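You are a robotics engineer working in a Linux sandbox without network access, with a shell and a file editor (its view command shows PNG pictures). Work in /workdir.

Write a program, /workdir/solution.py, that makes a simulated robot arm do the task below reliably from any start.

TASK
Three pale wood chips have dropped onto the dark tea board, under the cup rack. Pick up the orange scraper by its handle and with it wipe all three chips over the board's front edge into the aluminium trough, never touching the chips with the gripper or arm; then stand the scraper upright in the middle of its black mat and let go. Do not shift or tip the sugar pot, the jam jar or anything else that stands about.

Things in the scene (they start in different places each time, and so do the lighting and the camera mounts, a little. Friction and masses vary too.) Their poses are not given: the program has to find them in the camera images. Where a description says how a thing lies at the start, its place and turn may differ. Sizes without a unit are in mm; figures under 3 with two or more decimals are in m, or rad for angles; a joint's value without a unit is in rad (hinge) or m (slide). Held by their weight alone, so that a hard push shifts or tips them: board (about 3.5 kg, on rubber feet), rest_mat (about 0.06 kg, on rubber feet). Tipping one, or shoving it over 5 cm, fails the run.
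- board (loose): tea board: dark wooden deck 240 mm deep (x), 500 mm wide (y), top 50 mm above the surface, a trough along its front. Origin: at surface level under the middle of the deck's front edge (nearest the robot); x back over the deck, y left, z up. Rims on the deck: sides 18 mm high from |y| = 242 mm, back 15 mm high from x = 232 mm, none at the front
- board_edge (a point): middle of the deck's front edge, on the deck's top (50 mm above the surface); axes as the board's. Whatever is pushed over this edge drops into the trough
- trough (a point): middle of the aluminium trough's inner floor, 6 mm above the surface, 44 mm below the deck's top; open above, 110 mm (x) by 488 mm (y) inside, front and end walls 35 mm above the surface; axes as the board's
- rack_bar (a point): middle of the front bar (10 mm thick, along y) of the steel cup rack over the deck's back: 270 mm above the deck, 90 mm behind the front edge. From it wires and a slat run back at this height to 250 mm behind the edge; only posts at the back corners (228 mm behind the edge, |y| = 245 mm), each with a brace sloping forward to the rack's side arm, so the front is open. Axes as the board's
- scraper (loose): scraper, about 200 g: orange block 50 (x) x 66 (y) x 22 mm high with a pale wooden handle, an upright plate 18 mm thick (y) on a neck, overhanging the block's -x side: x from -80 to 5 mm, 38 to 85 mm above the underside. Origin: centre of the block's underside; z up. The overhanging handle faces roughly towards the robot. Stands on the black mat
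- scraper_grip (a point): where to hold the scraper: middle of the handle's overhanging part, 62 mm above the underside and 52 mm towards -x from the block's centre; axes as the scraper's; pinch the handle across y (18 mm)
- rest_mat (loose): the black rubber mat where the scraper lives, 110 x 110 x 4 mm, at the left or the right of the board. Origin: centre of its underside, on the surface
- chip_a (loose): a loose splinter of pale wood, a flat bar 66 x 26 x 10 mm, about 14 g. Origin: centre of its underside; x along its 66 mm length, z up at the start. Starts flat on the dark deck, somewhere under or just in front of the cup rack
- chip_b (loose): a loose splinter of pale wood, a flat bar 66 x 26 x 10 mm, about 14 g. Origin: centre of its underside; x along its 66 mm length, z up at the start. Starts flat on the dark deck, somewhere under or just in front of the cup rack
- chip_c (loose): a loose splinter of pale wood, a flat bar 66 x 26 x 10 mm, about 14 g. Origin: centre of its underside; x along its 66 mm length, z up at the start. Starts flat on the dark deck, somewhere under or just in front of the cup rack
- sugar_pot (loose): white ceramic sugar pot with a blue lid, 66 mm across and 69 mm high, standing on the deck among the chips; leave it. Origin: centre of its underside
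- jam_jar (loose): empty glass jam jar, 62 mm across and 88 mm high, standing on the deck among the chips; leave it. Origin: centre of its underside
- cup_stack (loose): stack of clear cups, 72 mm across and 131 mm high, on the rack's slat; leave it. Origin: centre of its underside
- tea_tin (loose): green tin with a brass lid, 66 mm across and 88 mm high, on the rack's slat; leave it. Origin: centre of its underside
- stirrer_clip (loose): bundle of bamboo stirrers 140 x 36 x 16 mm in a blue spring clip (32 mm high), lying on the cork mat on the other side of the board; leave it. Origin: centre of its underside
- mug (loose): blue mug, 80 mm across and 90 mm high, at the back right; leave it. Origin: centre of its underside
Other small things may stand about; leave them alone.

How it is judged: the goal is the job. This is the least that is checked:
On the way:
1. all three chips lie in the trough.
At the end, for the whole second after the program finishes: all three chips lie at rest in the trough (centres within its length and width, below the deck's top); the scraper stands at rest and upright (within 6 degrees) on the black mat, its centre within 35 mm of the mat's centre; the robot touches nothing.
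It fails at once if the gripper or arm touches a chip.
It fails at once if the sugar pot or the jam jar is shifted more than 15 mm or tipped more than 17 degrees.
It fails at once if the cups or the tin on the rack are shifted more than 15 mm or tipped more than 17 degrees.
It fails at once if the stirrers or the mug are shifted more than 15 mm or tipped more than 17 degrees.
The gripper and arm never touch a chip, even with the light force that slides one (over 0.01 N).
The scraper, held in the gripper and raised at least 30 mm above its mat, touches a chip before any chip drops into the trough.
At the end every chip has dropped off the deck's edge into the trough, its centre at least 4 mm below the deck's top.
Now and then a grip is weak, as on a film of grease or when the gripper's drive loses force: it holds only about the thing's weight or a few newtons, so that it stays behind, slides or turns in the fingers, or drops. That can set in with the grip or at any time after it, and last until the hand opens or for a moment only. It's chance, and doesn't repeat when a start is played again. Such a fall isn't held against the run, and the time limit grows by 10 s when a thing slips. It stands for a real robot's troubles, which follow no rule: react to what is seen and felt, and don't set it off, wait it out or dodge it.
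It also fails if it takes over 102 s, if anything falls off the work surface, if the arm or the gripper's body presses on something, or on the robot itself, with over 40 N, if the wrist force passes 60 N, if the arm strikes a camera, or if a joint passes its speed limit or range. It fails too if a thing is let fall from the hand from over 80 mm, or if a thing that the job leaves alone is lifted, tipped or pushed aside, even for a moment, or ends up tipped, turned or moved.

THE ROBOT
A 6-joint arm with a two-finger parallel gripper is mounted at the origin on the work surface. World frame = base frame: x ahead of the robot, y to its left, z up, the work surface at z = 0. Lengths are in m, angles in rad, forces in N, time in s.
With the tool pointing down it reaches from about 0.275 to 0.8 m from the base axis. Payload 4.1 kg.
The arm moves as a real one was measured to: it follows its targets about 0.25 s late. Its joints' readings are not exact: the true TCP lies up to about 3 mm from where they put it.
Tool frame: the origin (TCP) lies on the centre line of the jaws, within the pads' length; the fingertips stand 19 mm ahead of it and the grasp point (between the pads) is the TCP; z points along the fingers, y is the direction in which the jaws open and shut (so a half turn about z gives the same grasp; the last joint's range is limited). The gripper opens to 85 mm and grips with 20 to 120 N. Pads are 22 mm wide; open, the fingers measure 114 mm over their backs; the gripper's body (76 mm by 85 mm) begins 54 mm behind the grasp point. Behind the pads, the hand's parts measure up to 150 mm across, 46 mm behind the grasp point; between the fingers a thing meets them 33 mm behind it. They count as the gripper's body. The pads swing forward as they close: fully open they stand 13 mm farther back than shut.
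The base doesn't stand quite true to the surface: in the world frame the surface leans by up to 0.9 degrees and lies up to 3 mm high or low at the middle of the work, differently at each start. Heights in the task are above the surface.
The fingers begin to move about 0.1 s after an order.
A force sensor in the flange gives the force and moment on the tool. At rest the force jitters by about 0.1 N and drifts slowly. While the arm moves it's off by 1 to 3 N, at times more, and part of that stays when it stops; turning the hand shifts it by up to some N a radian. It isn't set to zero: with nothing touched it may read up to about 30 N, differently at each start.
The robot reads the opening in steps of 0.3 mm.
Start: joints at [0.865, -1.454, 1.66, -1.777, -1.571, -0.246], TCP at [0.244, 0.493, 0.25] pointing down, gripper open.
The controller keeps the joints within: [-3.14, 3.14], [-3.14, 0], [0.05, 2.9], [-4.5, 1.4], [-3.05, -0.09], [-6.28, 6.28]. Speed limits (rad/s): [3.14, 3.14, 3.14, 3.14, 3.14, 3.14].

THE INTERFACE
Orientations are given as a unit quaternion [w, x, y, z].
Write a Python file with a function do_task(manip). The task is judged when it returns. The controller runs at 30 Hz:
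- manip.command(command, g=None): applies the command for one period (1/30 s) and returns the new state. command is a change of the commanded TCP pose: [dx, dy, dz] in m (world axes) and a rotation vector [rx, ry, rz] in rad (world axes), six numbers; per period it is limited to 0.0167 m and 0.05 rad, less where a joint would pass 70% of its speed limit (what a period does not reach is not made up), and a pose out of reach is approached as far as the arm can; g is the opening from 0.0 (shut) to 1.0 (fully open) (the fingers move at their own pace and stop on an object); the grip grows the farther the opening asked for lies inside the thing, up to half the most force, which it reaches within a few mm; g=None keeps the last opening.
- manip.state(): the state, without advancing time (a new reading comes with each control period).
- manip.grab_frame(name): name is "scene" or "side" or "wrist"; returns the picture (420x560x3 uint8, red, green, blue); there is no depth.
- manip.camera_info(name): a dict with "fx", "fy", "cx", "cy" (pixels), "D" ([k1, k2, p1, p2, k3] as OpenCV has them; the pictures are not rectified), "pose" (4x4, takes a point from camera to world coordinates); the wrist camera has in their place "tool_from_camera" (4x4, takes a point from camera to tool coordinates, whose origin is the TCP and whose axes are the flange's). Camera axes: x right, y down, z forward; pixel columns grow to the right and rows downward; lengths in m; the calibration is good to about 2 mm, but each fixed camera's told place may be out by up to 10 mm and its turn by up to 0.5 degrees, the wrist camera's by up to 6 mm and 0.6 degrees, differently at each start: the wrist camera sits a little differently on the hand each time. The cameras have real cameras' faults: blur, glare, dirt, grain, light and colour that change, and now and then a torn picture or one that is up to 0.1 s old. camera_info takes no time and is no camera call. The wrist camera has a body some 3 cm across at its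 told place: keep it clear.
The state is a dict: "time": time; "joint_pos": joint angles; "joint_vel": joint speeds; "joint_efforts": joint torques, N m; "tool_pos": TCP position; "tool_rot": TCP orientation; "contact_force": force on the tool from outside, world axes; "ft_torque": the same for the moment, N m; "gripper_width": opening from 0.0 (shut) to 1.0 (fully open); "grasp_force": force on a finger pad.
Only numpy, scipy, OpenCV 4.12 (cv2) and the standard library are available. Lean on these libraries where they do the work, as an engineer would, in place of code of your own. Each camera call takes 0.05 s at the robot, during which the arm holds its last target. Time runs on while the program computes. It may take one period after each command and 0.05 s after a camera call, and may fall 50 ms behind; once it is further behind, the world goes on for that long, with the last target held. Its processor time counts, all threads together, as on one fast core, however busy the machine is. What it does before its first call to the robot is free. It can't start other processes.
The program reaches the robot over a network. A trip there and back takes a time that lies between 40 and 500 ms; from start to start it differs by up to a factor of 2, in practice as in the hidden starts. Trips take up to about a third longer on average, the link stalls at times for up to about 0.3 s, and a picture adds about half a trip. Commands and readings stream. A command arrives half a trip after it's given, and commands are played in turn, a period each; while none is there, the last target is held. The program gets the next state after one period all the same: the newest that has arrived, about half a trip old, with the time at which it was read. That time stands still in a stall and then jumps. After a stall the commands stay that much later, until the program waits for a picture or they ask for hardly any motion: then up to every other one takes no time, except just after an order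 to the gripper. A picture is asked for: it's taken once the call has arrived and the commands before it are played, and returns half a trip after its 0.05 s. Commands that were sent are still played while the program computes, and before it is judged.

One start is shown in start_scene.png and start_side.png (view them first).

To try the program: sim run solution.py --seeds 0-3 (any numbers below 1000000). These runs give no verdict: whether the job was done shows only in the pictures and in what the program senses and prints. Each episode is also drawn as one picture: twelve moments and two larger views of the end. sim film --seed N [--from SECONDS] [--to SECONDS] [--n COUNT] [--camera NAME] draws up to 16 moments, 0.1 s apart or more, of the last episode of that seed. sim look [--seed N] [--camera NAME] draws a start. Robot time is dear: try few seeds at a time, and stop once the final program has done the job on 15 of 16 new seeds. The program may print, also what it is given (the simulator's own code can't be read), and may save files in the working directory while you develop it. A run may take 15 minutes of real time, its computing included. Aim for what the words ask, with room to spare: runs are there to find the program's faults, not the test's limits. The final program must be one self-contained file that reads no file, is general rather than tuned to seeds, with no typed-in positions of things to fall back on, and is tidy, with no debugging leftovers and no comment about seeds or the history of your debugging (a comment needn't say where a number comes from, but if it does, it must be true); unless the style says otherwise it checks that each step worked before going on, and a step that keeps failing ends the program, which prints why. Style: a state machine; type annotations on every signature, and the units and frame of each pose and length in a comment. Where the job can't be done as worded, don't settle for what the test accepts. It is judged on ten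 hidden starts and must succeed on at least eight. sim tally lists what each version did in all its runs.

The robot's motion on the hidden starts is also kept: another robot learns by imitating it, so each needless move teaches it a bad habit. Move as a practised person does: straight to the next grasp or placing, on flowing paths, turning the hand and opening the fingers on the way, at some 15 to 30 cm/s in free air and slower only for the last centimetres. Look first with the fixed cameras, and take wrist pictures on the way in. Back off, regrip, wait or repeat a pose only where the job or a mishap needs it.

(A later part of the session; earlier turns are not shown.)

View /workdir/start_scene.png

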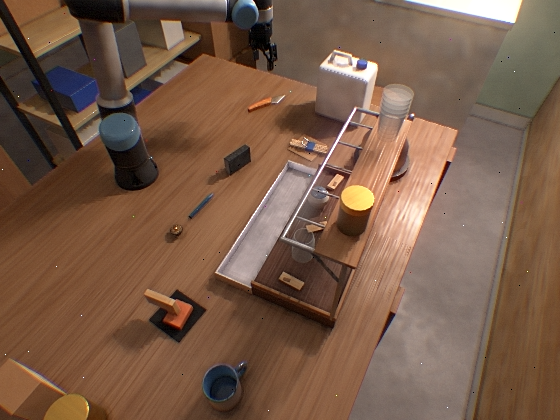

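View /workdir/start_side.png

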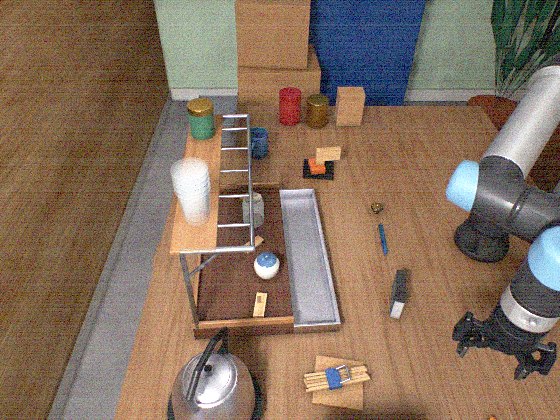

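```bash
cd /workdir; python3 - <<'E'
s=open('p1.py').read()
def rep(a,b):
    global s
    assert a in s,a
    s=s.replace(a,b)
rep("from dataclasses import dataclass, field","from dataclasses import dataclass")
rep("CHIP = Shape(","ORANGE = Shape(boxes=[BLOCK], screens=[NECK, HANDLE], tint=(1.0, -1.2, 0.0), step=0.004)\nCHIP = Shape(")
a=s.index('def scan(');b=s.index('def flat_shifts')
s=s[:a]+'''def scan(shapes: Sequence[Shape], views: Sequence[View], parent: Link, guesses: Sequence[Array], shifts: Array,
         others: Sequence[Link], width: float = 1.5) -> tuple[float, Array]:
    """Try each guess (parent_from_part) at each shift (m, parent frame): the best score (0 to 1) and pose.

    The score is the mean contrast across the shapes' outlines, `width` px to either side.
    """
    world_from_parent = parent.world
    best = -1.0, guesses[0]
    for guess in guesses:
        total, count = np.zeros(len(shifts)), 1.0
        for view, shape in itertools.product(views, shapes):
            points, normals, seen = view.outline(shape, world_from_parent @ guess, others)
            trust = 1.0 if view.mount else 0.4
            count += trust * (seen.sum() + 0.15 * (~seen).sum())
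            if seen.any():
                camera_from_parent = inv(view.camera) @ world_from_parent
                spots = apply(camera_from_parent @ guess, points[seen]).astype(np.float32)
                pixels = view.project(spots + (shifts @ camera_from_parent[:3, :3].T).astype(np.float32)[:, None])
                offset = (width * normals[seen]).astype(np.float32)
                contrast = view.contrast(pixels - offset, pixels + offset, shape.tint)
                total += trust * np.tanh(contrast / 0.2).sum(1)
        k = int(np.argmax(total))
        if total[k] / count > best[0]:
            best = float(total[k] / count), pose(shifts[k]) @ guess
    return best


'''+s[b:]
rep('''np.array([info["fx"], info["fy"]])     # px''','''np.float32([info["fx"], info["fy"]])     # px''')
rep('''np.array([info["cx"], info["cy"]])    # px''','''np.float32([info["cx"], info["cy"]])    # px''')
rep('''np.array(info["D"], float)''','''np.float32(info["D"])''')
rep('''        return cv2.remap(self.image, pixels.astype(np.float32), None, cv2.INTER_LINEAR,
                         borderMode=cv2.BORDER_REPLICATE)''','''        return cv2.remap(self.image, np.ascontiguousarray(pixels, np.float32), None, cv2.INTER_LINEAR,
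                         borderMode=cv2.BORDER_REPLICATE)''')
rep('''    return np.linalg.inv(a_from_b)
''','''    """b_from_a."""
    return np.linalg.inv(a_from_b)
''')
rep('''def hidden(points''','''def hidden(points''')
rep('''    reach = (corners[:, :, None] - eye) / (points - eye + 1e-12)
    enter, leave = reach.min(1).max(-1), reach.max(1).min(-1)
''','''    low, high = (corners - eye).transpose(1, 2, 0)[..., None] / (points - eye + 1e-12).T[:, None]
    enter, leave = np.minimum(low, high).max(0), np.maximum(low, high).min(0)
''')
rep('''def hand_screens(''','''def hand_boxes(''')
rep('''# Tips of the open finger pads''','''SCRAPER_POINTS = SCRAPER.samples[:, 0]    # m, scraper frame
# What the hand and the scraper must keep out of, board frame: deck, rims, trough walls, floor, rack, braces.
FIXTURES = np.array([
    box(0, 240, -250, 250, -50, 0), box(0, 240, 242, 250, 0, 18), box(0, 240, -250, -242, 0, 18),
    box(232, 240, -250, 250, 0, 15), box(-116, -110, -250, 250, -50, -15), box(-116, 0, 244, 250, -50, -15),
    box(-116, 0, -250, -244, -50, -15), box(-116, 0, -250, 250, -50, -44), box(-900, 900, -900, 900, -90, -50),
    box(85, 250, -250, 250, 265, 420), box(140, 235, 240, 250, 150, 270), box(140, 235, -250, -240, 150, 270)])
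# Tips of the open finger pads''')
rep('''def round_outline(''','''def hand_points(opening: float) -> Array:
    """Points (m, tool frame) that span the gripper, the wrist behind it and the wrist camera."""
    boxes = hand_boxes(opening) + [box(-42, 42, -42, 42, -310, -110), box(61, 91, -30, 1, -139, -109)]
    return np.concatenate([piece[:, 0] for corners in boxes for piece in box_samples(corners, 0.015)]
                          + [grid(*corners.T) for corners in boxes])


def box_gap(points: Array, boxes: Array) -> float:
    """Least distance (m) from the points to the boxes; zero if one is inside."""
    outside = np.maximum(boxes[:, :1] - points, points - boxes[:, 1:]).clip(0)
    return float(np.sqrt((outside ** 2).sum(-1).min()))


def cylinder_gap(points: Array, foot: Array, radius: float, height: float) -> float:
    """Least distance (m) from the points to an upright cylinder standing at `foot`."""
    offset = points - foot
    return float(np.hypot((np.hypot(*offset[:, :2].T) - radius).clip(0), (offset[:, 2] - height).clip(0)).min())


def ground(points: Array) -> Array:
    """Height (m, board frame) of the board or the surface under each point."""
    low = FIXTURES[FIXTURES[:, 1, 2] < 0.1]
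    over = ((points[:, :2] >= low[:, :1, :2]) & (points[:, :2] <= low[:, 1:, :2])).all(-1)
    return np.where(over, low[:, 1:, 2], -DECK_HEIGHT).max(0)


def round_outline(''')
open('p1.py','w').write(s)
E
cat > p2.py <<'E'

# -------------------------------------------------------------------------------------------- the scene

class Scene:
    """Where everything is, as far as the pictures so far tell."""

    def __init__(self, wrist_info: dict[str, Any]) -> None:
        # The surface's origin only centres the searches and the lean on the arm's working range.
        self.surface = Link(None, pose((0.55, 0, 0)), (0, 0, 0.002, 0.008, 0.008, 0))
        self.mount = Link(None, np.array(wrist_info["tool_from_camera"]), spatial(0.004, 0.005))
        self.views: list[View] = []
        self.board: Link | None = None
        self.mat: Link | None = None
        self.scraper: Link | None = None
        self.vessels: list[Link] = []    # the pot and the jar
        self.chips: list[Link] = []      # those on the deck
        self.dropped: list[Array] = []   # m, board frame: chips seen in the trough

    def solids(self) -> list[Link]:
        """The parts that hide others."""
        return [link for link in (self.board, self.scraper, *self.vessels) if link]

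    def on_board(self, world_from_part: Array) -> Array:
        """board_from_part."""
        return inv(self.board.world) @ world_from_part

    def refine(self, views: Sequence[View], parts: Sequence[Link], radii: Sequence[float] = (3, 2.5),
               alone: bool = False) -> float:
        """Fit parts to pictures; `alone` leaves all else as it is. Returns the first part's best support."""
        for radius in radii:
            for view, part in itertools.product(views, parts):
                match_edges(view, part, self.solids(), radius)
            for share in (0.8, 0.5):
                adjust(self.views, share * radius, parts if alone else None)
        return max((view.matches[parts[0]].support for view in views if parts[0] in view.matches), default=0.0)

    def align(self, view: View, found: dict[Link, Array]) -> None:
        """Pull the fit towards where a search has found parts in a new picture (parent_from_part)."""
        for part, guess in found.items():
            match_edges(view, part, self.solids(), 3, part.parent.world @ guess @ inv(part.world))
        for tolerance in (30, 4):
            adjust(self.views, tolerance)

    def forget(self, part: Link) -> None:
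        for view in self.views:
            view.matches.pop(part, None)

    def discard(self, view: View) -> None:
        """Take a bad picture out of the fit."""
        self.views.remove(view)
        for tolerance in (30, 4, 2):
            adjust(self.views, tolerance)

    def clearance(self, points: Array, of_hand: bool) -> float:
        """Least distance (m) from points (world) to the pot and jar; the hand's also to the board and chips."""
        points = apply(inv(self.board.world), points)
        gaps = [cylinder_gap(points, vessel.local[:3, 3], *vessel.shape.profile.max(0)) for vessel in self.vessels]
        if of_hand:
            gaps.append(box_gap(points, FIXTURES))
            gaps += [cylinder_gap(points, chip.local[:3, 3], 0.036, 0.015) for chip in self.chips]
            gaps += [cylinder_gap(points, spot, 0.030, 0.030) for spot in self.dropped]
        return min(gaps)

    # The cameras, the board and the mat

    def calibrate_wrist(self, view: View) -> bool:
        """Find how the wrist camera sits on the hand, from the open finger pads in its picture."""
        shifts = grid(span(0.009, 0.001), span(0.009, 0.001), span(0.008, 0.002))
        _, offset = scan([PADS], [view], view.carrier, [np.eye(4)], shifts, [])
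        self.mount.correction[:3] -= self.mount.guess[:3, :3].T @ offset[:3, 3]
        return self.refine([view], [view.carrier.attached(PADS)]) > 0.5

    def find_board(self, views: Sequence[View]) -> bool:
        """Find the board by its trough, a long grey patch in brown surroundings."""
        cell = 0.008
        xs, ys = span(0.33, cell), span(0.50, cell)    # m, surface frame
        grey = np.zeros((len(xs), len(ys)), np.float32)
        for view in views:
            top = view.top_view(self.surface.world @ pose((0, 0, 0.03)), xs, ys)
            share = (top[..., 2] - top[..., 0]) / (top.sum(2) / 3 + 25)
            grey += np.clip(share / -np.median(share), -1, -0.2)
        found = []
        for yaw in span(0.30, 0.03):
            patch = cv2.filter2D(grey, -1, ring_kernel((0, 0), (0.052, 0.24), yaw, cell))
            around = cv2.filter2D(grey, -1, ring_kernel((0.06, 0.25), (0.09, 0.29), yaw, cell))
            found.append((*peak_of(patch - around, xs, ys), yaw))
        _, x, y, yaw = max(found)
        guess = level(x, y, DECK_HEIGHT, yaw) @ pose((TROUGH_LENGTH / 2, 0, 0))
        self.board = Link(self.surface, guess, planar(0.03, 0.1), BOARD)
        edge = self.board.attached(DECK_EDGE)
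        behind = [view for view in views if self.on_board(view.camera)[0, 3] > 0]
        for radius in (9, 6, 4, 2.5):
            for view in behind:
                match_edges(view, edge, [self.board], radius)
            self.refine(views, [self.board], (radius,))
        print('board', [view.matches[self.board].support for view in views])
        return all(self.board in view.matches and view.matches[self.board].support > 0.4 for view in views)

    def find_mat(self, views: Sequence[View]) -> bool:
        """Find the mat, a black square with an orange middle beside the board, and the scraper on it."""
        cell = 0.004
        xs, ys = span(0.30, cell) - 0.05, span(0.58, cell)    # m, surface frame
        kernels = [ring_kernel(inner, outer, 0, cell) for inner, outer in (
            ((0, 0), (0.02, 0.02)), ((0.036, 0.036), (0.05, 0.05)), ((0.07, 0.07), (0.085, 0.085)))]
        score = np.zeros((len(xs), len(ys)), np.float32)
        for view in views:
            red = np.log(view.top_view(self.surface.world @ pose((0, 0, 0.01)), xs, ys)[..., 0] + 25)
            middle, ring, around = (cv2.filter2D(red, -1, kernel) for kernel in kernels)
            score += np.minimum(around - ring, middle - ring).clip(0)
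        spots = apply(inv(self.board.local), grid(xs, ys, np.zeros(1)))
        beside = (np.abs(spots[:, 1]) > 0.28) & (np.abs(spots[:, 0] + 0.05) < 0.2)
        _, x, y = peak_of(score * beside.reshape(score.shape), xs, ys)

        _, guess = scan([MAT], views, self.surface, [level(x, y, 0, yaw) for yaw in span(0.75, 0.125)],
                        flat_shifts(0.024, 0.024, 0.004), [self.board], 2.0)
        self.mat = Link(self.surface, guess, planar(0.02, 0.3), MAT)
        guesses = [level(*guess[:2, 3], MAT_HEIGHT, yaw) for yaw in span(1.2, 0.12)]
        _, guess = scan([SCRAPER], views, self.surface, guesses, flat_shifts(0.021, 0.021, 0.0035), [self.board])
        self.scraper = Link(self.surface, guess, planar(0.02, 0.3), SCRAPER)
        support = self.refine(views, [self.scraper, self.mat], (4, 2.5))
        print('mat', support, [view.matches[self.mat].support for view in views if self.mat in view.matches])
        return support > 0.6

    # The scraper

    def sight_standing(self, view: View, near: Array) -> bool:
        """Fix from a wrist picture the pose of the scraper standing on the mat near `near` (surface_from_scraper)."""
        guesses = [near @ level(0, 0, 0, yaw) for yaw in span(0.1, 0.1)]
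        score, guess = scan([SCRAPER, ORANGE], [view], self.surface, guesses, flat_shifts(0.027, 0.027, 0.003),
                            [self.board], 2.0)
        print('standing', score)
        if score < 0.45:
            return False
        self.align(view, {self.scraper: guess})
        support = self.refine([view], [self.scraper, self.mat])
        print('standing support', support)
        return support > 0.65

    def sight_held(self, view: View, expected: Array) -> bool:
        """Whether the scraper still sits in the hand about as `expected` (tool_from_scraper) says."""
        score, guess = scan([SCRAPER, ORANGE], [view], view.carrier, [expected],
                            grid(span(0.008, 0.001), np.zeros(1), span(0.004, 0.002)), [])
        self.scraper = Link(view.carrier, expected, (0.002, 0, 0.002, 0, 0.015, 0), SCRAPER)
        self.scraper.correction[:3] = (inv(expected) @ guess)[:3, 3]
        support = self.refine([view], [self.scraper], alone=True)
        print('held', round(score, 2), round(support, 2), self.scraper.correction[::2] * 1000)
        return support > 0.7

    def find_held(self, views: Sequence[View], expected: Array) -> bool:
        """Search for a scraper that has turned or slid between the pads. The wrist picture comes first."""
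        carrier = views[0].carrier
        hand = carrier.attached(Shape(screens=views[0].hand))
        guesses = [pose(rotvec=(0, -turn, 0)) @ expected for turn in np.arange(-0.5, 1.3, 0.06)]
        shifts = grid(span(0.036, 0.003), np.zeros(1), span(0.021, 0.003) + 0.012)
        score, guess = scan([SCRAPER, ORANGE], views, carrier, guesses, shifts, [self.board, hand])
        self.forget(self.scraper)
        self.scraper = Link(carrier, guess, (0.005, 0, 0.005, 0, 0.08, 0), SCRAPER)
        support = self.refine(views, [self.scraper], alone=True)
        print('find_held', score, support, rotvec_of(inv(expected) @ self.scraper.local), inv(self.scraper.local)[:3, 3])
        return support > 0.5

    def find_loose(self, views: Sequence[View], near: Array) -> bool:
        """Search around `near` (m, board frame) for the scraper, however it lies. The wrist picture comes first."""
        cell = 0.004
        xs, ys = near[0] + span(0.16, cell), near[1] + span(0.20, cell)
        peaks = []
        for z in (-0.03, -0.005, 0.02):
            tops = [view.top_view(self.board.world @ pose((0, 0, z)), xs, ys) for view in views]
            orange = sum(top @ np.float32([1.0, -1.2, 0.0]) / (top.mean(2) + 25) for top in tops)
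            blob = cv2.GaussianBlur(orange, (0, 0), 0.015 / cell) - cv2.GaussianBlur(orange, (0, 0), 0.05 / cell)
            peaks.append(peak_of(blob, xs, ys))
        _, x, y = max(peaks)

        hand = views[0].carrier.attached(Shape(screens=views[0].hand))
        others = [self.board, hand, *self.vessels]
        leans = [(0, pitch, 0) for pitch in (0, -0.3, -0.6, 0.3, 0.6, 1.0, 1.45, 1.88)]
        leans += [(side * roll, 0, 0) for side in (-1, 1) for roll in (0.3, 0.7, 1.5, 1.94)]
        found = []
        for lean, yaw in itertools.product(leans, np.arange(24) * np.pi / 12):
            guess = level(x, y, 0, yaw) @ pose(rotvec=lean) @ pose(-BLOCK.mean(0))
            points = apply(guess, SCRAPER_POINTS)
            guess = pose((0, 0, np.max(ground(points) - points[:, 2]))) @ guess
            found.append(scan([SCRAPER, ORANGE], views[:1], self.board, [guess], flat_shifts(0.02, 0.02, 0.004),
                              others, 3.0))
        fitted = []
        for _, guess in sorted(found, key=lambda item: -item[0])[:14]:
            nudged = [guess @ level(0, 0, 0, yaw) for yaw in span(0.1, 0.1)]
            shifts = grid(span(0.009, 0.003), span(0.009, 0.003), span(0.008, 0.004))
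            _, guess = scan([SCRAPER, ORANGE], views, self.board, nudged, shifts, others, 2.0)
            self.scraper = Link(self.board, guess, spatial(0.01, 0.15), SCRAPER)
            self.refine(views, [self.scraper], (5, 4, 3, 2.5), alone=True)
            self.forget(self.scraper)
            fitted.append(scan([SCRAPER, ORANGE], views, self.board, [self.scraper.local], np.zeros((1, 3)), others))
        score, guess = max(fitted, key=lambda item: item[0])
        self.scraper = Link(self.board, guess, spatial(0.01, 0.15), SCRAPER)
        print('find_loose', sorted(round(s, 2) for s, _ in fitted), guess[:3, 3], rotvec_of(guess))
        return self.refine(views, [self.scraper], alone=True) > 0.55 and score > 0.45

    # The deck and the trough

    def find_vessel(self, shape: Shape, views: Sequence[View], taken: Sequence[Link]) -> Link:
        """Search the deck for the pot or the jar, away from other parts."""
        found = []
        for y in span(0.2, 0.05):
            centre = np.array([0.10, y, 0])    # m, board frame
            shifts = flat_shifts(0.069, 0.024, 0.003)
            for link in taken:
                shifts = shifts[np.linalg.norm(centre + shifts - link.local[:3, 3], axis=1) > 0.05]
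            if len(shifts):
                found.append(scan([shape], views, self.board, [pose(centre)], shifts, [self.board, self.scraper], 2.0))
        return Link(self.board, max(found, key=lambda item: item[0])[1], planar(0.01, 0), shape)

    def in_sight(self, view: View, points: Array) -> Array:
        """Which points (m, board frame) the picture shows."""
        points = apply(self.board.world, points)
        return view.inside(view.project(apply(inv(view.camera), points))) & ~view.covered(points, self.solids())

    def find_chips(self, view: View) -> list[Array]:
        """The chips on the deck that a picture shows (board_from_chip), best first."""
        cell = 0.005
        xs, ys = np.arange(0.0, 0.22, cell), span(0.23, cell)    # m, board frame
        top = view.top_view(self.board.world @ pose((0, 0, 0.010)), xs, ys)
        yellow = top @ np.float32([0.7, 0.7, -1.0]) / (np.median(top) + 25)
        pale = cv2.GaussianBlur(yellow, (0, 0), 0.008 / cell) - cv2.GaussianBlur(yellow, (0, 0), 0.03 / cell)
        pale *= self.in_sight(view, grid(xs, ys, np.array([0.010]))).reshape(pale.shape)
        found: list[tuple[float, Array]] = []
        for _ in range(5):
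            height, x, y = peak_of(pale, xs, ys)
            if height < 0.06:
                break
            guesses = [level(x, y, 0, yaw) for yaw in np.arange(8) * np.pi / 8]
            _, guess = scan([CHIP], [view], self.board, guesses, flat_shifts(0.016, 0.016, 0.004), self.solids(), 2.5)
            guesses = [guess @ level(0, 0, 0, yaw) for yaw in span(0.13, 0.13)]
            _, guess = scan([CHIP], [view], self.board, guesses, flat_shifts(0.004, 0.004, 0.002), self.solids())
            for centre in ((x, y), guess[:2, 3]):
                pale[np.hypot(xs[:, None] - centre[0], ys - centre[1]) < 0.04] = 0
            score = self.chip_likeness(view, guess)
            print('   cand', round(height, 2), round(score, 2), (guess[:2, 3] * 1000).round())
            if score > 0.16 and all(np.linalg.norm(guess[:2, 3] - other[:2, 3]) > 0.045 for _, other in found):
                found.append((score, guess))
        return [guess for _, guess in sorted(found, key=lambda item: -item[0])[:3]]

    def chip_likeness(self, view: View, board_from_chip: Array) -> float:
        """How much brighter most of a chip's top would be than most of the deck around it; 0 if it is grey."""
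        face = grid(span(0.027, 0.0045), np.array([-0.008, 0.008]), np.array([0.010]))
        ring = np.vstack([grid(span(0.03, 0.006), np.array([-0.024, 0.024]), np.array([0.005])),
                          grid(np.array([-0.044, 0.044]), span(0.012, 0.006), np.array([0.005]))])
        colours = []
        for points in (apply(board_from_chip, face), apply(board_from_chip, ring)):
            seen = self.in_sight(view, points) & (points[:, 0] > 0)
            if seen.mean() < 0.45:
                return 0.0
            colours.append(view.colours(view.project(apply(inv(view.camera) @ self.board.world, points[None, seen])))[0])
        (red, _, blue), (deck_red, _, deck_blue) = (np.median(rgb, 0) for rgb in colours)
        if red < 240 and red - blue < deck_red - deck_blue:
            return 0.0
        pale, dark = (np.percentile(rgb @ np.float32(CHIP.tint), share) for rgb, share in zip(colours, (30, 70)))
        return float((pale - dark) / ((pale + dark) / 2 + 25))

    def add_chip(self, board_from_chip: Array) -> Link:
        self.chips.append(Link(self.board, board_from_chip, planar(0.01, 0.3), CHIP))
        return self.chips[-1]

    def first_look_at_deck(self, side: View) -> None:
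        """Find what the side camera can see of the pot, the chips and the jar."""
        self.vessels.append(self.find_vessel(POT, [side], []))
        for guess in self.find_chips(side):
            self.add_chip(guess)
        self.vessels.append(self.find_vessel(JAR, [side], [*self.vessels, *self.chips]))
        self.refine([side], [*self.chips, *self.vessels], (2.5,), alone=True)

    def survey_deck(self, view: View, side: View) -> list[Link] | None:
        """Update the deck from a wrist picture: the chips it shows, or None if the picture makes no sense."""
        found: dict[Link, Array] = {}
        new = []
        for guess in self.find_chips(view):
            chip = next((c for c in self.chips if np.linalg.norm(c.local[:2, 3] - guess[:2, 3]) < 0.03), None)
            if chip is None:
                new.append(guess)
            else:
                found[chip] = guess @ level(0, 0, 0, np.pi * (abs(yaw_of(inv(chip.local) @ guess)) > np.pi / 2))
        found.update({self.add_chip(guess): guess for guess in new})
        self.align(view, found)
        support = self.refine([view], [self.board, *found, *self.vessels], (4, 2.5))
        print('deck', round(support, 2), [round(view.matches[c].support, 2) for c in found if c in view.matches])
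        if support < 0.3 or any(chip not in view.matches or view.matches[chip].support < 0.3 for chip in found):
            del self.chips[len(self.chips) - len(new):]
            return None
        for k, vessel in enumerate(self.vessels):
            match = view.matches.get(vessel)
            print('vessel', match and (len(match.points), round(match.support, 2)), (vessel.local[:2, 3] * 1000).round())
            if match and len(match.points) > 30 and match.support < 0.5:
                self.forget(vessel)
                self.vessels[k] = self.find_vessel(vessel.shape, [view, side], [*found, *self.vessels[:k]])
                self.refine([view, side], [self.vessels[k]], alone=True)
        return list(found)

    def survey_trough(self, view: View) -> None:
        """Note the chips that a picture shows in the trough: yellow patches on its grey floor."""
        cell = 0.004
        xs, ys = np.arange(-0.100, -0.004, cell), span(0.236, cell)    # m, board frame
        z = 0.008 - TROUGH_DEPTH
        top = view.top_view(self.board.world @ pose((0, 0, z)), xs, ys)
        seen = self.in_sight(view, grid(xs, ys, np.array([z]))).reshape(top.shape[:2])
        if not seen.any():
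            return
        yellow = (top[..., 0] - top[..., 2]) / (top.mean(2) + 25)
        mask = (seen & (yellow > np.median(yellow[seen]) + 0.18)).astype(np.uint8)
        _, _, stats, centres = cv2.connectedComponentsWithStats(cv2.morphologyEx(mask, cv2.MORPH_OPEN, np.ones((4, 4))))
        for area, (column, row) in zip(stats[1:, cv2.CC_STAT_AREA] * cell ** 2, centres[1:]):
            spot = np.array([xs[0] + row * cell, ys[0] + column * cell, -TROUGH_DEPTH])
            print('   trough', round(area * 1e6), spot)
            if 0.0005 < area < 0.006 and all(np.linalg.norm(spot - other) > 0.04 for other in self.dropped):
                self.dropped.append(spot)
E
: > p2b.py
python3 - <<'E'
s=open('/workdir/p3.py').read()
a=s.index('# ---------------------------------------------------------------------------------------------- the job')
s=s[:a]
def rep(a,b):
    global s
    assert a in s,a
    s=s.replace(a,b)
a=s.index('    def speed(self)');b=s.index('    def pose_of_picture')
s=s[:a]+s[b:]
a=s.index('    def force(self');b=s.index('    def note(')
s=s[:a]+'''    def push(self) -> Array:
        """How the force on the tool (N, world axes) has changed over the last half second."""
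        forces = np.array([state["contact_force"] for state in self.recent])
        return forces[-2:].mean(0) - forces[:8].mean(0)

'''+s[b:]
rep('''        return Link(None, now @ pose(-0.3 * ahead[:3], -0.3 * ahead[3:]), np.add(spatial(0.0007, 0.0015), 0.5 * np.abs(ahead)))''',
'''        sigma = np.add(spatial(0.0007, 0.0015), 0.5 * np.abs(ahead))
        return Link(None, now @ pose(-0.3 * ahead[:3], -0.3 * ahead[3:]), sigma)''')
rep('''        knots = np.array([np.r_[p[:3, 3], rotvec_of(p[:3, :3] @ start.T)] for p in (self.target, *(p for p, _ in waypoints))])
''','''        poses = [self.target] + [waypoint for waypoint, _ in waypoints]
        knots = np.array([np.r_[p[:3, 3], rotvec_of(p[:3, :3] @ start.T)] for p in poses])
''')
a=s.index('    def settle(');b=s.index('    def set_opening')
s=s[:a]+'''    def settle(self, within: float) -> None:
        """Let the arm catch up with its target to `within` m."""
        for _ in range(60):
            if np.linalg.norm(self.state["tool_pos"] - self.target[:3, 3]) < within:
                return
            self.step(self.target)
        raise Failure("the arm does not get to where it is sent")

    def give_way(self) -> None:
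        """After a knock, call the target back to where the arm was just before it."""
        before = self.recent[-5:][0]["tool_pos"]
        self.move([(pose(before - self.target[:3, 3]) @ self.target, 0.45)], blend=PERIOD * 1.5)

'''+s[b:]
s+='''# ---------------------------------------------------------------------------------------------- the job

TILT = 0.58               # rad the hand leans back from the vertical, which keeps the wrist in front of the rack
MOST_TILT = 0.85          # rad it may lean with its wrist still well above the surface
APPROACH_OPENING = 0.046  # m
STANDOFF = 0.070          # m along the fingers, from where the scraper is looked at before the grasp
HOVER = 0.019             # m from the deck up to the scraper when it passes over a chip
SKIM = 0.002              # m from the deck up to the scraper when it wipes
CARRY = 0.030             # m from the deck up to the scraper on its way along the trough
CARRY_X = -0.042          # m, board frame: the line over the trough along which the scraper is carried
KNOCK = 14.0              # N of sudden force that stops a move
FIRM_GRIP = 30.0          # N on a pad


def grip(tilt: float = TILT) -> Array:
    """scraper_from_tool: a little above and behind the handle's middle, so its corner clears the knuckles."""
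    return pose((-0.057, 0, 0.067), (0, -tilt, 0)) @ pose(rotvec=(np.pi, 0, 0))


def tilt_of(a_from_tool: Array) -> float:
    """How far (rad) the fingers point towards frame a's x axis from straight down its z axis."""
    return float(np.arctan2(a_from_tool[0, 2], -a_from_tool[2, 2]))


def between(start: Array, end: Array, share: float) -> Array:
    """The pose `share` of the straight way from one pose to another."""
    turn = rotvec_of(end[:3, :3] @ start[:3, :3].T)
    return pose(start[:3, 3] + share * (end - start)[:3, 3], share * turn) @ pose(rotvec=rotvec_of(start))


def raised(world_from_tool: Array, height: float) -> Array:
    """The same pose `height` m higher."""
    return pose((0, 0, height)) @ world_from_tool


class Step(Enum):
    """The states, each with the number of times it may be entered."""
    SURVEY = "survey", 4
    REACH = "reach", 1
    GRASP = "grasp", 8
    CARRY = "carry", 12
    INSPECT = "inspect", 20
    WIPE = "wipe", 8
    PUT_BACK = "put_back", 7
    CHECK = "check", 4
    MISHAP = "mishap", 7
    RETRIEVE = "retrieve", 9
    DONE = "", 1


class Job:
    """The state machine: each step does its part, checks it, and names the next step."""

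    def __init__(self, manip: Any) -> None:
        self.manip = manip
        self.arm = Arm(manip)
        self.scene = Scene(manip.camera_info("wrist"))
        self.cameras: dict[str, Link] = {}
        self.side_view: View | None = None    # the side camera's picture of the start
        self.hold = grip()                    # scraper_from_tool, as planned or as last seen
        self.home: Array | None = None        # world_from_scraper, standing in the middle of the mat
        self.lost_at = np.zeros(3)            # m, board frame: where the scraper left the hand
        self.in_sight: list[Link] = []        # chips in the latest wrist picture
        self.looked: list[float] = []         # m, board y: from where the deck has been looked at
        self.wiped: Link | None = None        # the chip of the last stroke, until that is checked
        self.cleared = 0                      # chips that have left the deck
        self.skim = SKIM                      # m

    def run(self) -> None:
        visits = dict.fromkeys(Step, 0)
        step = Step.SURVEY
        while step is not Step.DONE:
            method, limit = step.value
            visits[step] += 1
            if visits[step] > limit:
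                raise Failure(f"step {step.name} was tried {limit} times and the job is still not done")
            print(f"{self.arm.state['time']:5.1f} s  {step.name}")
            step = getattr(self, method)()

    # Helpers

    def look(self, name: str) -> View:
        image = self.manip.grab_frame(name)
        self.arm.note(self.manip.state())
        info = self.manip.camera_info(name)
        if name == "wrist":
            view = View(image, info, self.arm.pose_of_picture(), self.scene.mount, hand_boxes(self.arm.opening))
        else:
            camera = self.cameras.setdefault(name, Link(None, np.array(info["pose"]), spatial(0.006, 0.005)))
            view = View(image, info, camera)
        self.scene.views.append(view)
        return view

    def look_all(self) -> list[View]:
        self.arm.settle(0.002)
        return [self.look(name) for name in ("wrist", "side", "scene")]

    def holding(self) -> bool:
        return 0.012 < self.arm.opening < 0.024

    def knocked(self) -> bool:
        return bool(np.linalg.norm(self.arm.push()) > KNOCK)

    def troubled(self) -> bool:
        """Whether the scraper is gone, the grip has weakened, or something is in the way."""
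        weak = all(state["grasp_force"] < FIRM_GRIP for state in self.arm.recent[-2:])
        return weak or not self.holding() or self.knocked()

    def fit_to_wipe(self) -> bool:
        """Whether the scraper sits in the hand the way the strokes need it."""
        error = self.hold @ inv(grip())
        return bool(np.linalg.norm(rotvec_of(error)) < 0.06 and np.linalg.norm((self.hold - grip())[:3, 3]) < 0.012)

    def over_board(self, x: float, y: float, z: float) -> Array:
        """world_from_tool that holds the scraper level at x, y, z (m, board frame), square to the board."""
        return self.scene.board.world @ pose((x, y, z)) @ self.hold

    def scraper_now(self) -> Array:
        """board_from_scraper at the arm's target."""
        return self.scene.on_board(self.arm.target @ inv(self.hold))

    def clearance(self, poses: Sequence[Array], opening: float) -> float:
        """Least distance (m) of the hand from all that is known, on straight ways through world_from_tool poses."""
        points = hand_points(opening)
        return min(self.scene.clearance(apply(between(start, end, share), points), of_hand=True)
                   for start, end in zip(poses, poses[1:]) for share in (0.25, 0.5, 0.75, 1.0))

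    def next_chip(self, chips: Sequence[Link]) -> Link | None:
        y = self.scraper_now()[1, 3]
        return min(chips, key=lambda chip: abs(chip.local[1, 3] - y), default=None)

    def lane(self, chip: Link) -> float:
        """The y (m, board frame) along which the scraper wipes this chip, away from the rims, pot and jar."""
        yaw = (yaw_of(chip.local) + np.pi / 2) % np.pi - np.pi / 2
        # A chip pushed at a corner swings round to one side; lead it there.
        wish = chip.local[1, 3] - 0.010 * np.sign(yaw) * np.exp(-((abs(yaw) - 0.45) / 0.3) ** 2)
        ys = wish + span(0.03, 0.001)
        cost = (ys - wish) ** 2 + 30 * (np.abs(ys) + BLOCK[1, 1] + 0.010 - DECK_HALF_WIDTH).clip(0) ** 2
        for vessel in self.scene.vessels:
            cost += 3 * (0.095 - np.abs(ys - vessel.local[1, 3])).clip(0) ** 2
        return float(ys[np.argmin(cost)])

    def unseen_lane(self) -> float | None:
        """A y (m, board frame) from which to look for a chip that is not accounted for."""
        if self.cleared >= 3 or len(self.scene.dropped) >= 3:
            return None
        y = self.scraper_now()[1, 3]
        lanes = [lane for lane in span(0.18, 0.18) if all(abs(lane - seen) > 0.11 for seen in self.looked)]
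        return min(lanes, key=lambda lane: abs(lane - y), default=None)

    def next_stop(self) -> Array:
        """world_from_tool over the trough: before the next chip, or else a little way towards the mat."""
        chip = self.next_chip(self.scene.chips)
        y = self.lane(chip) if chip else self.unseen_lane() if self.wiped is None else None
        if y is None:
            y = self.scraper_now()[1, 3]
            y = np.clip(y + 0.12 * np.sign(self.scene.on_board(self.home)[1, 3] - y), -0.31, 0.31)
        return self.over_board(CARRY_X, y, CARRY)

    def way_out(self, height: float) -> list[tuple[Array, float]]:
        """Waypoints that take the held scraper from wherever it is to `height` m above the deck, clear of it."""
        now = self.scraper_now()
        points = apply(now, SCRAPER_POINTS)
        rise = max(0.0, height - points[:, 2].min())
        if abs(now[1, 3]) > 0.27 or points[:, 0].max() < 0:
            return [(raised(self.arm.target, min(rise, 0.012)), 0.10), (raised(self.arm.target, rise), 0.22)]
        back = -(points[:, 0].max() + 0.015) * self.scene.board.world[:3, 0]
        return [(raised(pose(0.8 * back) @ self.arm.target, min(rise, 0.003)), 0.12),
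                (raised(pose(back) @ self.arm.target, rise), 0.12)]

    def let_go(self) -> None:
        """Open the fingers and draw them back off the handle."""
        arm = self.arm
        self.lost_at = self.scraper_now()[:3, 3] if self.holding() else self.lost_at
        arm.set_opening(APPROACH_OPENING)
        back = self.scene.board.world[:3, 0]
        ways = [arm.target @ pose((0, 0, -STANDOFF)), raised(pose(-0.09 * back) @ arm.target, 0.01)]
        goal = max(ways, key=lambda way: min(self.clearance([arm.target, way], APPROACH_OPENING), 0.012))
        arm.move([(between(arm.target, goal, 0.3), 0.12), (goal, 0.2)], blend=0.3)

    # The steps

    def survey(self) -> Step:
        """Find everything with the fixed cameras, and calibrate the wrist camera."""
        self.scene = scene = Scene(self.manip.camera_info("wrist"))
        self.cameras = {}
        fixed = [self.look("scene"), self.look("side")]
        self.side_view = fixed[1]
        for part, found in (("the finger pads", lambda: scene.calibrate_wrist(self.look("wrist"))),
                            ("the board", lambda: scene.find_board(fixed)),
                            ("the scraper on its mat", lambda: scene.find_mat(fixed))):
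            if not found():
                print(f"Could not make out {part}.")
                return Step.SURVEY
        scene.first_look_at_deck(self.side_view)
        return Step.REACH

    def reach(self) -> Step:
        """Swing round to just short of the handle, and fix its pose with the wrist camera."""
        scene, arm = self.scene, self.arm
        goal = scene.scraper.world @ grip() @ pose((0, 0, -STANDOFF))
        shares = np.linspace(0, 1, 9)[1:]
        waypoints = [between(arm.target, goal, share) for share in shares]
        bow = max(0.0, 0.39 - min(np.hypot(*waypoint[:2, 3]) for waypoint in waypoints))    # m, away from the base
        for share, waypoint in zip(shares, waypoints):
            waypoint[:2, 3] *= 1 + bow * np.sin(np.pi * share) / np.hypot(*waypoint[:2, 3])
        arm.move([(waypoint, FREE_SPEED) for waypoint in waypoints], APPROACH_OPENING, blend=0.6)
        arm.settle(0.012)
        for _ in range(3):
            view = self.look("wrist")
            if scene.sight_standing(view, scene.scraper.local):
                self.home = scene.surface.world @ level(*scene.mat.local[:2, 3], MAT_HEIGHT, yaw_of(scene.board.local))
                return Step.GRASP
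            scene.discard(view)
        raise Failure("the wrist camera does not show the scraper where the fixed cameras do")

    def grasp(self) -> Step:
        """Slide the fingers over the handle and shut them."""
        arm = self.arm
        goal = self.scene.scraper.world @ self.hold
        self.lost_at = self.scene.on_board(self.scene.scraper.world)[:3, 3]
        if not arm.move([(between(arm.target, goal, 0.7), 0.16), (goal, 0.08)], blend=0.3, halt=self.knocked):
            arm.give_way()
            return Step.MISHAP
        arm.settle(0.008)
        arm.set_opening(0.0)
        if self.troubled():
            return Step.MISHAP
        return Step.CARRY if self.fit_to_wipe() and (self.scene.chips or self.cleared < 3) else Step.PUT_BACK

    def carry(self) -> Step:
        """Take the scraper to the next stop over the trough."""
        if not self.arm.move([*self.way_out(CARRY - 0.005), (self.next_stop(), FREE_SPEED)], halt=self.troubled):
            return Step.MISHAP
        return Step.INSPECT

    def inspect(self) -> Step:
        """With one wrist picture, check the grip and the last stroke and fix the next chip's pose."""
        scene = self.scene
        self.arm.settle(0.014)
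        for _ in range(3):
            view = self.look("wrist")
            held = self.accept_hold(view)
            found = scene.survey_deck(view, self.side_view) if held else None
            if found is not None:
                break
            scene.discard(view)
            if self.troubled():
                return Step.MISHAP
        else:
            if held:
                raise Failure("the wrist camera's pictures of the deck do not fit the board")
            return Step.MISHAP
        if not self.fit_to_wipe():
            return Step.PUT_BACK
        y = self.scraper_now()[1, 3]
        self.in_sight = found
        self.looked.append(y)
        scene.chips = [chip for chip in scene.chips if chip in found or abs(chip.local[1, 3] - y) > 0.05]
        scene.survey_trough(view)
        if self.wiped:
            self.judge_stroke(found)

        chip = self.next_chip(scene.chips)
        if chip is None:
            return Step.PUT_BACK if self.unseen_lane() is None else Step.CARRY
        return Step.WIPE if chip in found and abs(self.lane(chip) - y) < 0.03 else Step.CARRY

    def accept_hold(self, view: View) -> bool:
        """Check the scraper's seat in the hand, and take over a small change in it."""
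        if not self.scene.sight_held(view, inv(self.hold)):
            return False
        change = self.scene.scraper.correction
        if np.linalg.norm(change[:3]) > 0.004 or abs(change[4]) > 0.025:
            self.hold = inv(self.scene.scraper.local)
        return True

    def judge_stroke(self, on_deck: Sequence[Link]) -> None:
        """Count the chip of the last stroke as cleared, unless it is still on the deck."""
        before = self.wiped.local[:3, 3]
        left = [chip.local[:3, 3] for chip in on_deck if abs(chip.local[1, 3] - before[1]) < 0.045]
        if not left:
            self.cleared += 1
        else:
            print("The chip is still on the deck.")
            if np.linalg.norm(left[0] - before) < 0.01:
                self.skim -= 0.002
        self.wiped = None

    def wipe(self) -> Step:
        """Reach over the chip, come down behind it, draw it over the edge, and go on to the next stop."""
        scene, arm = self.scene, self.arm
        chip = self.next_chip(self.in_sight)
        y = self.lane(chip)
        x = apply(chip.local, grid(*CHIP.boxes[0].T))[:, 0].max() + BLOCK[1, 0] + 0.014
        stroke = [(self.over_board(-0.01, y, HOVER + 0.004), 0.20), (self.over_board(x - 0.02, y, HOVER), 0.20),
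                  (self.over_board(x, y, HOVER), 0.09), (self.over_board(x, y, self.skim), 0.05),
                  (self.over_board(x - 0.02, y, self.skim), 0.08), (self.over_board(0.005, y, self.skim), 0.15),
                  (self.over_board(-0.030, y, self.skim + 0.006), 0.15)]
        swept = np.concatenate([apply(self.over_board(at, y, 0) @ inv(self.hold), SCRAPER_POINTS)
                                for at in np.linspace(0, x, 5)])
        gaps = scene.clearance(swept, of_hand=False), self.clearance([stroke[k][0] for k in (0, 2, 3, 5)], arm.opening)
        print('gaps', np.round(gaps, 4), round(x, 3), round(y, 3))
        if min(gaps) < 0.004 or x + BLOCK[1, 0] > 0.228:
            raise Failure("there is no room to get the scraper behind the next chip")

        scene.chips.remove(chip)
        self.wiped = chip
        here, arm.target = arm.target, stroke[-1][0]
        onward = self.next_stop()
        arm.target = here
        if arm.move([*stroke, (onward, 0.22)], blend=0.28, halt=self.troubled):
            return Step.INSPECT
        if arm.push()[2] > KNOCK / 2:
            self.skim += 0.002
        return Step.MISHAP

    def put_back(self) -> Step:
        """Carry the scraper to the mat, stand it in the middle and let go."""
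        scene, arm = self.scene, self.arm
        lean = tilt_of(self.hold) - np.clip(tilt_of(self.hold), -0.3, MOST_TILT)    # rad the hand cannot make up
        above = raised(self.home @ pose(rotvec=(0, lean, 0)) @ self.hold, DECK_HEIGHT + CARRY - 0.015 + 0.03 * abs(lean))
        height = CARRY - 0.005 if self.fit_to_wipe() else CARRY + 0.01
        far = np.linalg.norm((above - arm.target)[:2, 3]) > 0.05
        waypoints = [*self.way_out(height), (above, FREE_SPEED)] if far else [(above, 0.15)]
        if not arm.move(waypoints, halt=lambda: self.knocked() or not self.holding()):
            return Step.MISHAP
        if not (self.accept_hold(self.look("wrist")) or self.search_hand()):
            return Step.MISHAP

        hanging = inv(self.home) @ above @ inv(self.hold)    # home_from_scraper
        points = apply(hanging, SCRAPER_POINTS)
        landing = points[np.argmin(points[:, 2])]
        level_enough = abs(rotvec_of(hanging)[1]) < 0.06
        shift = -hanging[:3, 3] if level_enough else np.array([np.sign(landing[0] - hanging[0, 3]) * BLOCK[1, 0] - landing[0], 0, 0])
        shift[2] = -landing[2] + (0.0 if np.allclose(self.hold, grip()) else 0.002)
        down = pose(self.home[:3, :3] @ shift) @ above
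        if not arm.move([(raised(down, 0.012), 0.16), (down, 0.04)], blend=0.3, halt=self.knocked):
            arm.give_way()
        arm.settle(0.003)
        self.let_go()
        return Step.CHECK if level_enough and not scene.chips and self.cleared >= 3 else Step.RETRIEVE

    def search_hand(self) -> bool:
        """Find how a scraper that has slipped sits in the hand now."""
        if not (self.holding() and self.scene.find_held(self.look_all(), inv(grip()))):
            return False
        self.hold = inv(self.scene.scraper.local)
        return True

    def on_mat(self) -> bool:
        """Whether the scraper, as last seen, stands upright in the middle of the mat."""
        mat_from_scraper = inv(self.scene.mat.world) @ self.scene.scraper.world
        return bool(np.hypot(*mat_from_scraper[:2, 3]) < 0.02 and mat_from_scraper[2, 2] > np.cos(0.09))

    def check(self) -> Step:
        """See that the scraper stands on its mat and the chips lie in the trough."""
        scene = self.scene
        self.arm.settle(0.008)
        near = inv(scene.surface.world) @ self.home
        near = level(*near[:2, 3], MAT_HEIGHT, yaw_of(near))
        scene.scraper = Link(scene.surface, near, planar(0.02, 0.3), SCRAPER)
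        view = self.look("wrist")
        if not (scene.sight_standing(view, near) and self.on_mat()):
            scene.discard(view)
            return Step.RETRIEVE
        return self.finish()

    def finish(self) -> Step:
        for name in ("side", "scene"):
            if len(self.scene.dropped) < 3:
                self.scene.survey_trough(self.look(name))
        if len(self.scene.dropped) < 3:
            print(f"The deck is clear, but only {len(self.scene.dropped)} chips could be made out in the trough.")
        else:
            print("Three chips are in the trough and the scraper stands on its mat.")
        return Step.DONE

    def mishap(self) -> Step:
        """The scraper has slipped or something was in the way: see how things stand."""
        scene, arm = self.scene, self.arm
        print(f"Stopped with the fingers {1000 * arm.opening:.0f} mm apart, gripping with {arm.state['grasp_force']:.0f} N"
              f" and a push of {np.linalg.norm(arm.push()):.0f} N.")
        self.lost_at = scene.on_board(arm.measured() @ inv(self.hold))[:3, 3]
        if self.knocked():
            arm.give_way()
        if self.wiped:
            scene.chips.append(self.wiped)
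        if self.holding():
            arm.settle(0.006)
            if self.accept_hold(self.look("wrist")) or self.search_hand():
                if not self.troubled() and self.fit_to_wipe():
                    return Step.CARRY
                now = self.scraper_now()
                points = apply(now, SCRAPER_POINTS)
                supported = np.min(points[:, 2] - ground(points)) < 0.012 and now[2, 2] > 0.85
                at_edge = -0.03 < now[0, 3] < 0.03 and abs(now[1, 3]) < 0.28
                if not supported or at_edge:
                    return Step.PUT_BACK
            elif self.holding():
                return Step.PUT_BACK
        self.let_go()
        return Step.RETRIEVE

    def retrieve(self) -> Step:
        """Find the scraper that has left the hand, and line the fingers up with its handle."""
        scene, arm = self.scene, self.arm
        if abs(self.lost_at[1] - scene.on_board(arm.target)[1, 3]) > 0.06:
            x, _, z = scene.on_board(arm.target)[:3, 3]
            arm.move([(scene.board.world @ pose((min(x, -0.12), self.lost_at[1], max(z, 0.11))) @ pose(rotvec=rotvec_of(grip())), 0.2)])
        if not scene.find_loose(self.look_all(), self.lost_at):
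            print("Could not make out the scraper.")
            return Step.RETRIEVE
        if not scene.chips and self.cleared >= 3 and self.on_mat():
            return self.finish()

        options = []
        for tilt in TILT + np.arange(-1.0, 1.25, 0.2):
            goal = scene.scraper.world @ grip(tilt)
            if goal[2, 2] > -np.cos(MOST_TILT):
                continue
            for back in (goal[:3, 2], goal[:3, 2] * (1, 1, 0.1)):
                start = pose(-0.06 * back / (np.linalg.norm(back) + 1e-9)) @ goal
                for route in ([start], [raised(start, 0.05), start]):
                    gap = self.clearance([arm.target, *route, goal], APPROACH_OPENING)
                    options.append((min(gap, 0.008) - 0.002 * abs(tilt - TILT) - 1e-5 * len(options), gap, tilt, route))
        print('options', [(round(g, 3), round(t, 2)) for _, g, t, _ in options])
        if not options or max(options, key=lambda option: option[0])[1] < 0.003:
            raise Failure("the scraper has fallen so that the hand cannot safely get at its handle")
        _, _, tilt, route = max(options, key=lambda option: option[0])
        self.hold = grip(tilt)
        arm.move([(waypoint, 0.18) for waypoint in route], APPROACH_OPENING)
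        return Step.GRASP


def do_task(manip: Any) -> None:
    try:
        Job(manip).run()
    except Failure as failure:
        print(f"Stopped: {failure}.")
'''
open('/workdir/p3.py','w').write(s)
E
cat p1.py p2.py p3.py > solution.py
cat > t5.py <<'E'
exec(open('replay.py').read())
import sys,time
for s in map(int,sys.argv[1:]):
    print('=====',s)
    job,look,fr,touch=load(s);sc=job.scene;t=[time.process_time()]
    V=[look(0),look(1)];w=look(2);print(sc.calibrate_wrist(w),sc.find_board(V),sc.find_mat(V));sc.first_look_at_deck(V[1]);t.append(time.process_time())
    w=look(3);print(sc.sight_standing(w,sc.scraper.local));t.append(time.process_time())
    for k in range(5,len(fr)):
        if fr[k][0][1]!='wrist' or fr[k][0][3]['gripper_width']>.3: break
        w=look(k);sc.sight_held(w,inv(grip()));f=sc.survey_deck(w,V[1]);sc.survey_trough(w);t.append(time.process_time())
        if k+1 in touch:
            job.arm.state=touch[k+1];print('TOUCH',round(1000*sc.on_board(job.arm.measured()@inv(grip()))[2,3]+.4,1))
        c=job.next_chip(f or [])
        if c: sc.chips.remove(c)
    print(np.diff(t).round(2),len(sc.dropped))
E
export OMP_NUM_THREADS=1 OPENBLAS_NUM_THREADS=1; python3 t5.py 2 3 4 5 6 7 8 1 > o.txt 2>&1; awk '!/cand/ || ($3>0.06 && $3<0.35)' o.txt | grep -v vessel
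```

```text
===== 2
board [1.0, 1.0]
mat 0.9519780278205872 [1.0, 1.0]
True True True
standing 0.8893162409464518
standing support 0.8983784914016724
True
held 0.85 0.91 [ 0.0281 -1.3967 -8.2672]
deck 0.67 [0.9, 0.94, 0.8]
TOUCH -1.8
held 0.85 0.9 [-0.4421 -1.5368 -3.9319]
deck 0.55 [0.83, 0.8]
   trough 1776 [-0.0573 -0.1006 -0.044 ]
TOUCH -2.0
held 0.85 0.9 [-0.9697 -1.5533  1.7574]
deck 0.39 [0.98]
   trough 2064 [-0.0575 -0.0086 -0.044 ]
   trough 1360 [-0.0547 -0.0842 -0.044 ]
TOUCH -2.6
held 0.85 0.91 [-1.1021 -1.5863  2.3306]
deck 0.42 []
   trough 2016 [-0.0565 -0.0983 -0.044 ]
   trough 1664 [-0.0569 -0.0088 -0.044 ]
   trough 1712 [-0.0548  0.1946 -0.044 ]
[1.41 0.12 0.32 0.37 0.37 0.36] 3
===== 3
board [0.9943466186523438, 1.0]
mat 0.9454644322395325 [1.0, 1.0]
True True True
standing 0.9042578878856841
standing support 0.9148748517036438
True
held 0.84 0.95 [  1.5834  -3.6904 -13.4943]
deck 0.98 [0.92, 0.74]
TOUCH 1.1
held 0.87 0.93 [ 0.6328 -3.2842 -7.8968]
deck 1.0 [0.98, 0.63]
   trough 1872 [-0.0579 -0.204  -0.044 ]
TOUCH 0.8
held 0.87 0.93 [ 0.1127 -2.977  -4.897 ]
deck 0.63 [0.78]
   trough 1392 [-0.06   -0.0874 -0.044 ]
TOUCH 0.3
held 0.88 0.92 [ 0.1348 -3.511  -3.5849]
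deck 0.82 []
   trough 1920 [-0.0606 -0.1008 -0.044 ]
   trough 1088 [-0.0557 -0.1815 -0.044 ]
   trough 1744 [-0.0543  0.2006 -0.044 ]
[0.93 0.08 0.38 0.3  0.32 0.33] 3
===== 4
board [1.0, 1.0]
mat 0.9491525292396545 [0.9800000190734863, 1.0]
True True True
standing 0.9439178331363836
standing support 0.9324324131011963
True
held 0.86 0.96 [ 1.2022 -1.998   3.934 ]
deck 1.0 [0.89, 0.94, 0.9]
TOUCH -1.9
held 0.87 0.95 [ 0.6647 -1.6292  3.3122]
deck 0.96 [1.0, 0.88]
   trough 1760 [-0.0375 -0.192  -0.044 ]
TOUCH -2.3
held 0.86 0.93 [ 0.0673 -1.5458  7.1462]
deck 0.92 [1.0]
   trough 1984 [-0.0353 -0.1906 -0.044 ]
   trough 1792 [-0.0555 -0.1049 -0.044 ]
TOUCH -2.6
held 0.84 0.92 [-0.1533 -1.643   8.8166]
deck 0.97 []
   trough 1680 [-0.036 -0.192 -0.044]
   trough 1776 [-0.0377  0.0039 -0.044 ]
[1.13 0.07 0.18 0.21 0.22 0.22] 3
===== 5
board [1.0, 1.0]
mat 0.9468150734901428 [1.0, 1.0]
True True True
   cand 0.1 0.09 [ 22. 227.]
standing 0.8562989234924316
standing support 0.9798325896263123
True
held 0.85 0.93 [-5.2263 -3.2898 -7.2244]
   cand 0.16 0.12 [160. 209.]
deck 0.6 [0.96, 0.98, 0.96]
TOUCH -0.0
held 0.86 0.94 [-5.5021 -2.8714 -6.0797]
deck 0.78 [0.97, 0.92]
   trough 1648 [-0.0365  0.0958 -0.044 ]
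TOUCH -0.2
held 0.84 0.91 [-5.7043 -2.7575 -3.6719]
   cand 0.13 0.15 [159. 204.]
deck 0.61 []
   trough 1872 [-0.0569 -0.0009 -0.044 ]
   trough 1024 [-0.0274  0.0937 -0.044 ]
TOUCH 0.5
held 0.85 0.93 [-5.5017 -2.4363 -5.4663]
deck 0.73 []
   trough 1904 [-0.0567 -0.0007 -0.044 ]
   trough 1632 [-0.0367  0.0956 -0.044 ]
TOUCH 7.6
held 0.63 0.81 [ -4.5781  -4.6128 -15.3275]
deck 0.04 [0.84]
   trough 1600 [-0.0442 -0.0018 -0.044 ]
   trough 1136 [-0.0288  0.097  -0.044 ]
[0.89 0.1  0.27 0.31 0.32 0.43 0.33] 2
===== 6
board [1.0, 1.0]
mat 0.917367160320282 [0.9523809552192688, 1.0]
True True True
   cand 0.32 0.26 [  79. -109.]
   cand 0.2 0.13 [ 66. -80.]
standing 0.8393879617963519
standing support 0.8166921734809875
True
held 0.8 0.93 [-0.8272 -0.2759  3.4477]
deck 0.26 [1.0]
TOUCH -1.0
held 0.81 0.91 [-0.7376 -0.7051  4.0846]
deck 0.76 [1.0, 1.0]
   trough 1152 [-0.0161  0.2077 -0.044 ]
TOUCH -2.6
held 0.83 0.9 [-0.848  -0.9747  5.0451]
deck 0.82 [0.92]
   trough 1792 [-0.0525 -0.1071 -0.044 ]
TOUCH -2.9
held 0.79 0.88 [-1.1598 -1.1777  8.164 ]
deck 0.74 []
   trough 1872 [-0.0195 -0.1955 -0.044 ]
   trough 1168 [-0.016  0.208 -0.044]
[0.9  0.11 0.24 0.31 0.29 0.37] 3
===== 7
board [1.0, 1.0]
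mat 0.9317620396614075 [1.0, 0.9886492490768433]
True True True
   cand 0.11 0.34 [  77. -102.]
standing 0.8885295348759938
standing support 0.9122984409332275
True
held 0.85 0.88 [ 0.9898 -1.9827 -1.1315]
deck 1.0 [0.91, 0.56, 0.92]
TOUCH -1.0
held 0.85 0.97 [ 0.588  -1.6099 -0.7892]
deck 0.91 [0.66, 0.92]
   trough 1760 [-0.0353 -0.189  -0.044 ]
TOUCH -1.2
held 0.84 0.95 [ 0.2539 -1.6672  2.2853]
deck 0.67 [1.0]
   trough 2176 [-0.036 -0.186 -0.044]
   trough 2000 [-0.0352 -0.0867 -0.044 ]
TOUCH -1.4
held 0.82 0.97 [ 0.1027 -1.9628  4.7423]
deck 0.94 []
   trough 2144 [-0.036  -0.0863 -0.044 ]
   trough 1056 [-0.0515  0.081  -0.044 ]
TOUCH -0.9
held 0.78 0.96 [ 0.092  -1.833   4.0287]
deck 0.85 []
   trough 2064 [-0.0352 -0.1873 -0.044 ]
   trough 1888 [-0.0362 -0.0873 -0.044 ]
[0.96 0.11 0.3  0.24 0.31 0.25 0.44] 3
===== 8
board [1.0, 1.0]
mat 0.9496436715126038 [0.9142857193946838, 0.9800000190734863]
True True True
   cand 0.16 0.1 [ 173. -161.]
   cand 0.16 0.17 [171. -19.]
   cand 0.16 0.09 [  58. -201.]
standing 0.8858453874757304
standing support 0.9106734991073608
True
held 0.85 0.9 [-0.1535 -1.6782 -3.9078]
deck 0.96 [1.0, 1.0]
TOUCH -0.4
held 0.85 0.9 [-0.9156 -1.4658 -1.0063]
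   cand 0.11 0.07 [ 14. 182.]
deck 0.98 [0.88, 0.83]
   trough 1712 [-0.037   0.0846 -0.044 ]
TOUCH -0.7
held 0.87 0.93 [-1.2274 -1.859   2.6532]
deck 0.98 [0.92]
   trough 1632 [-0.058 -0.008 -0.044]
   trough 1904 [-0.0358  0.0819 -0.044 ]
TOUCH -0.6
held 0.87 0.93 [-1.6516 -1.9082  5.5081]
deck 0.95 []
   trough 1824 [-0.0595 -0.0086 -0.044 ]
   trough 1792 [-0.038 -0.192 -0.044]
   trough 1792 [-0.038  0.084 -0.044]
[0.85 0.07 0.17 0.21 0.2  0.25] 3
===== 1
board [1.0, 1.0]
mat 0.972659707069397 [1.0, 1.0]
True True True
   cand 0.23 0.3 [172. -17.]
standing 0.8383606047857375
standing support 0.9092774391174316
True
held 0.78 0.95 [ -0.854   -1.8371 -11.0656]
   cand 0.38 0.29 [ 90. -94.]
deck 0.42 [0.63, 0.71, 0.92]
TOUCH -1.3
held 0.77 0.96 [-0.9918 -2.4771 -6.0204]
   cand 0.42 0.26 [104.   6.]
deck 0.35 [0.89, 0.64]
   trough 1952 [-0.0529 -0.2045 -0.044 ]
TOUCH 8.7
held 0.78 0.96 [-0.8637 -2.4452 -5.5288]
   cand 0.42 0.28 [102.   2.]
deck 0.38 [0.64, 0.91]
   trough 1952 [-0.0529 -0.2045 -0.044 ]
TOUCH -0.5
held 0.79 0.97 [-1.0257 -2.5024 -2.806 ]
   cand 0.43 0.29 [102.   2.]
deck 0.4 [0.65]
   trough 1952 [-0.0526 -0.2051 -0.044 ]
TOUCH 0.3
held 0.82 0.94 [-0.8671 -2.4609  0.6129]
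   cand 0.44 0.09 [102.   0.]
deck 0.44 []
   trough 2032 [-0.0526 -0.2041 -0.044 ]
   trough 1792 [-0.038 -0.104 -0.044]
TOUCH -0.7
held 0.81 0.97 [-1.1825 -2.3335  0.5626]
deck 0.47 []
   trough 1952 [-0.0524 -0.2051 -0.044 ]
   trough 1792 [-0.038 -0.104 -0.044]
[1.16 0.08 0.21 0.26 0.29 0.27 0.36 0.37] 2
```

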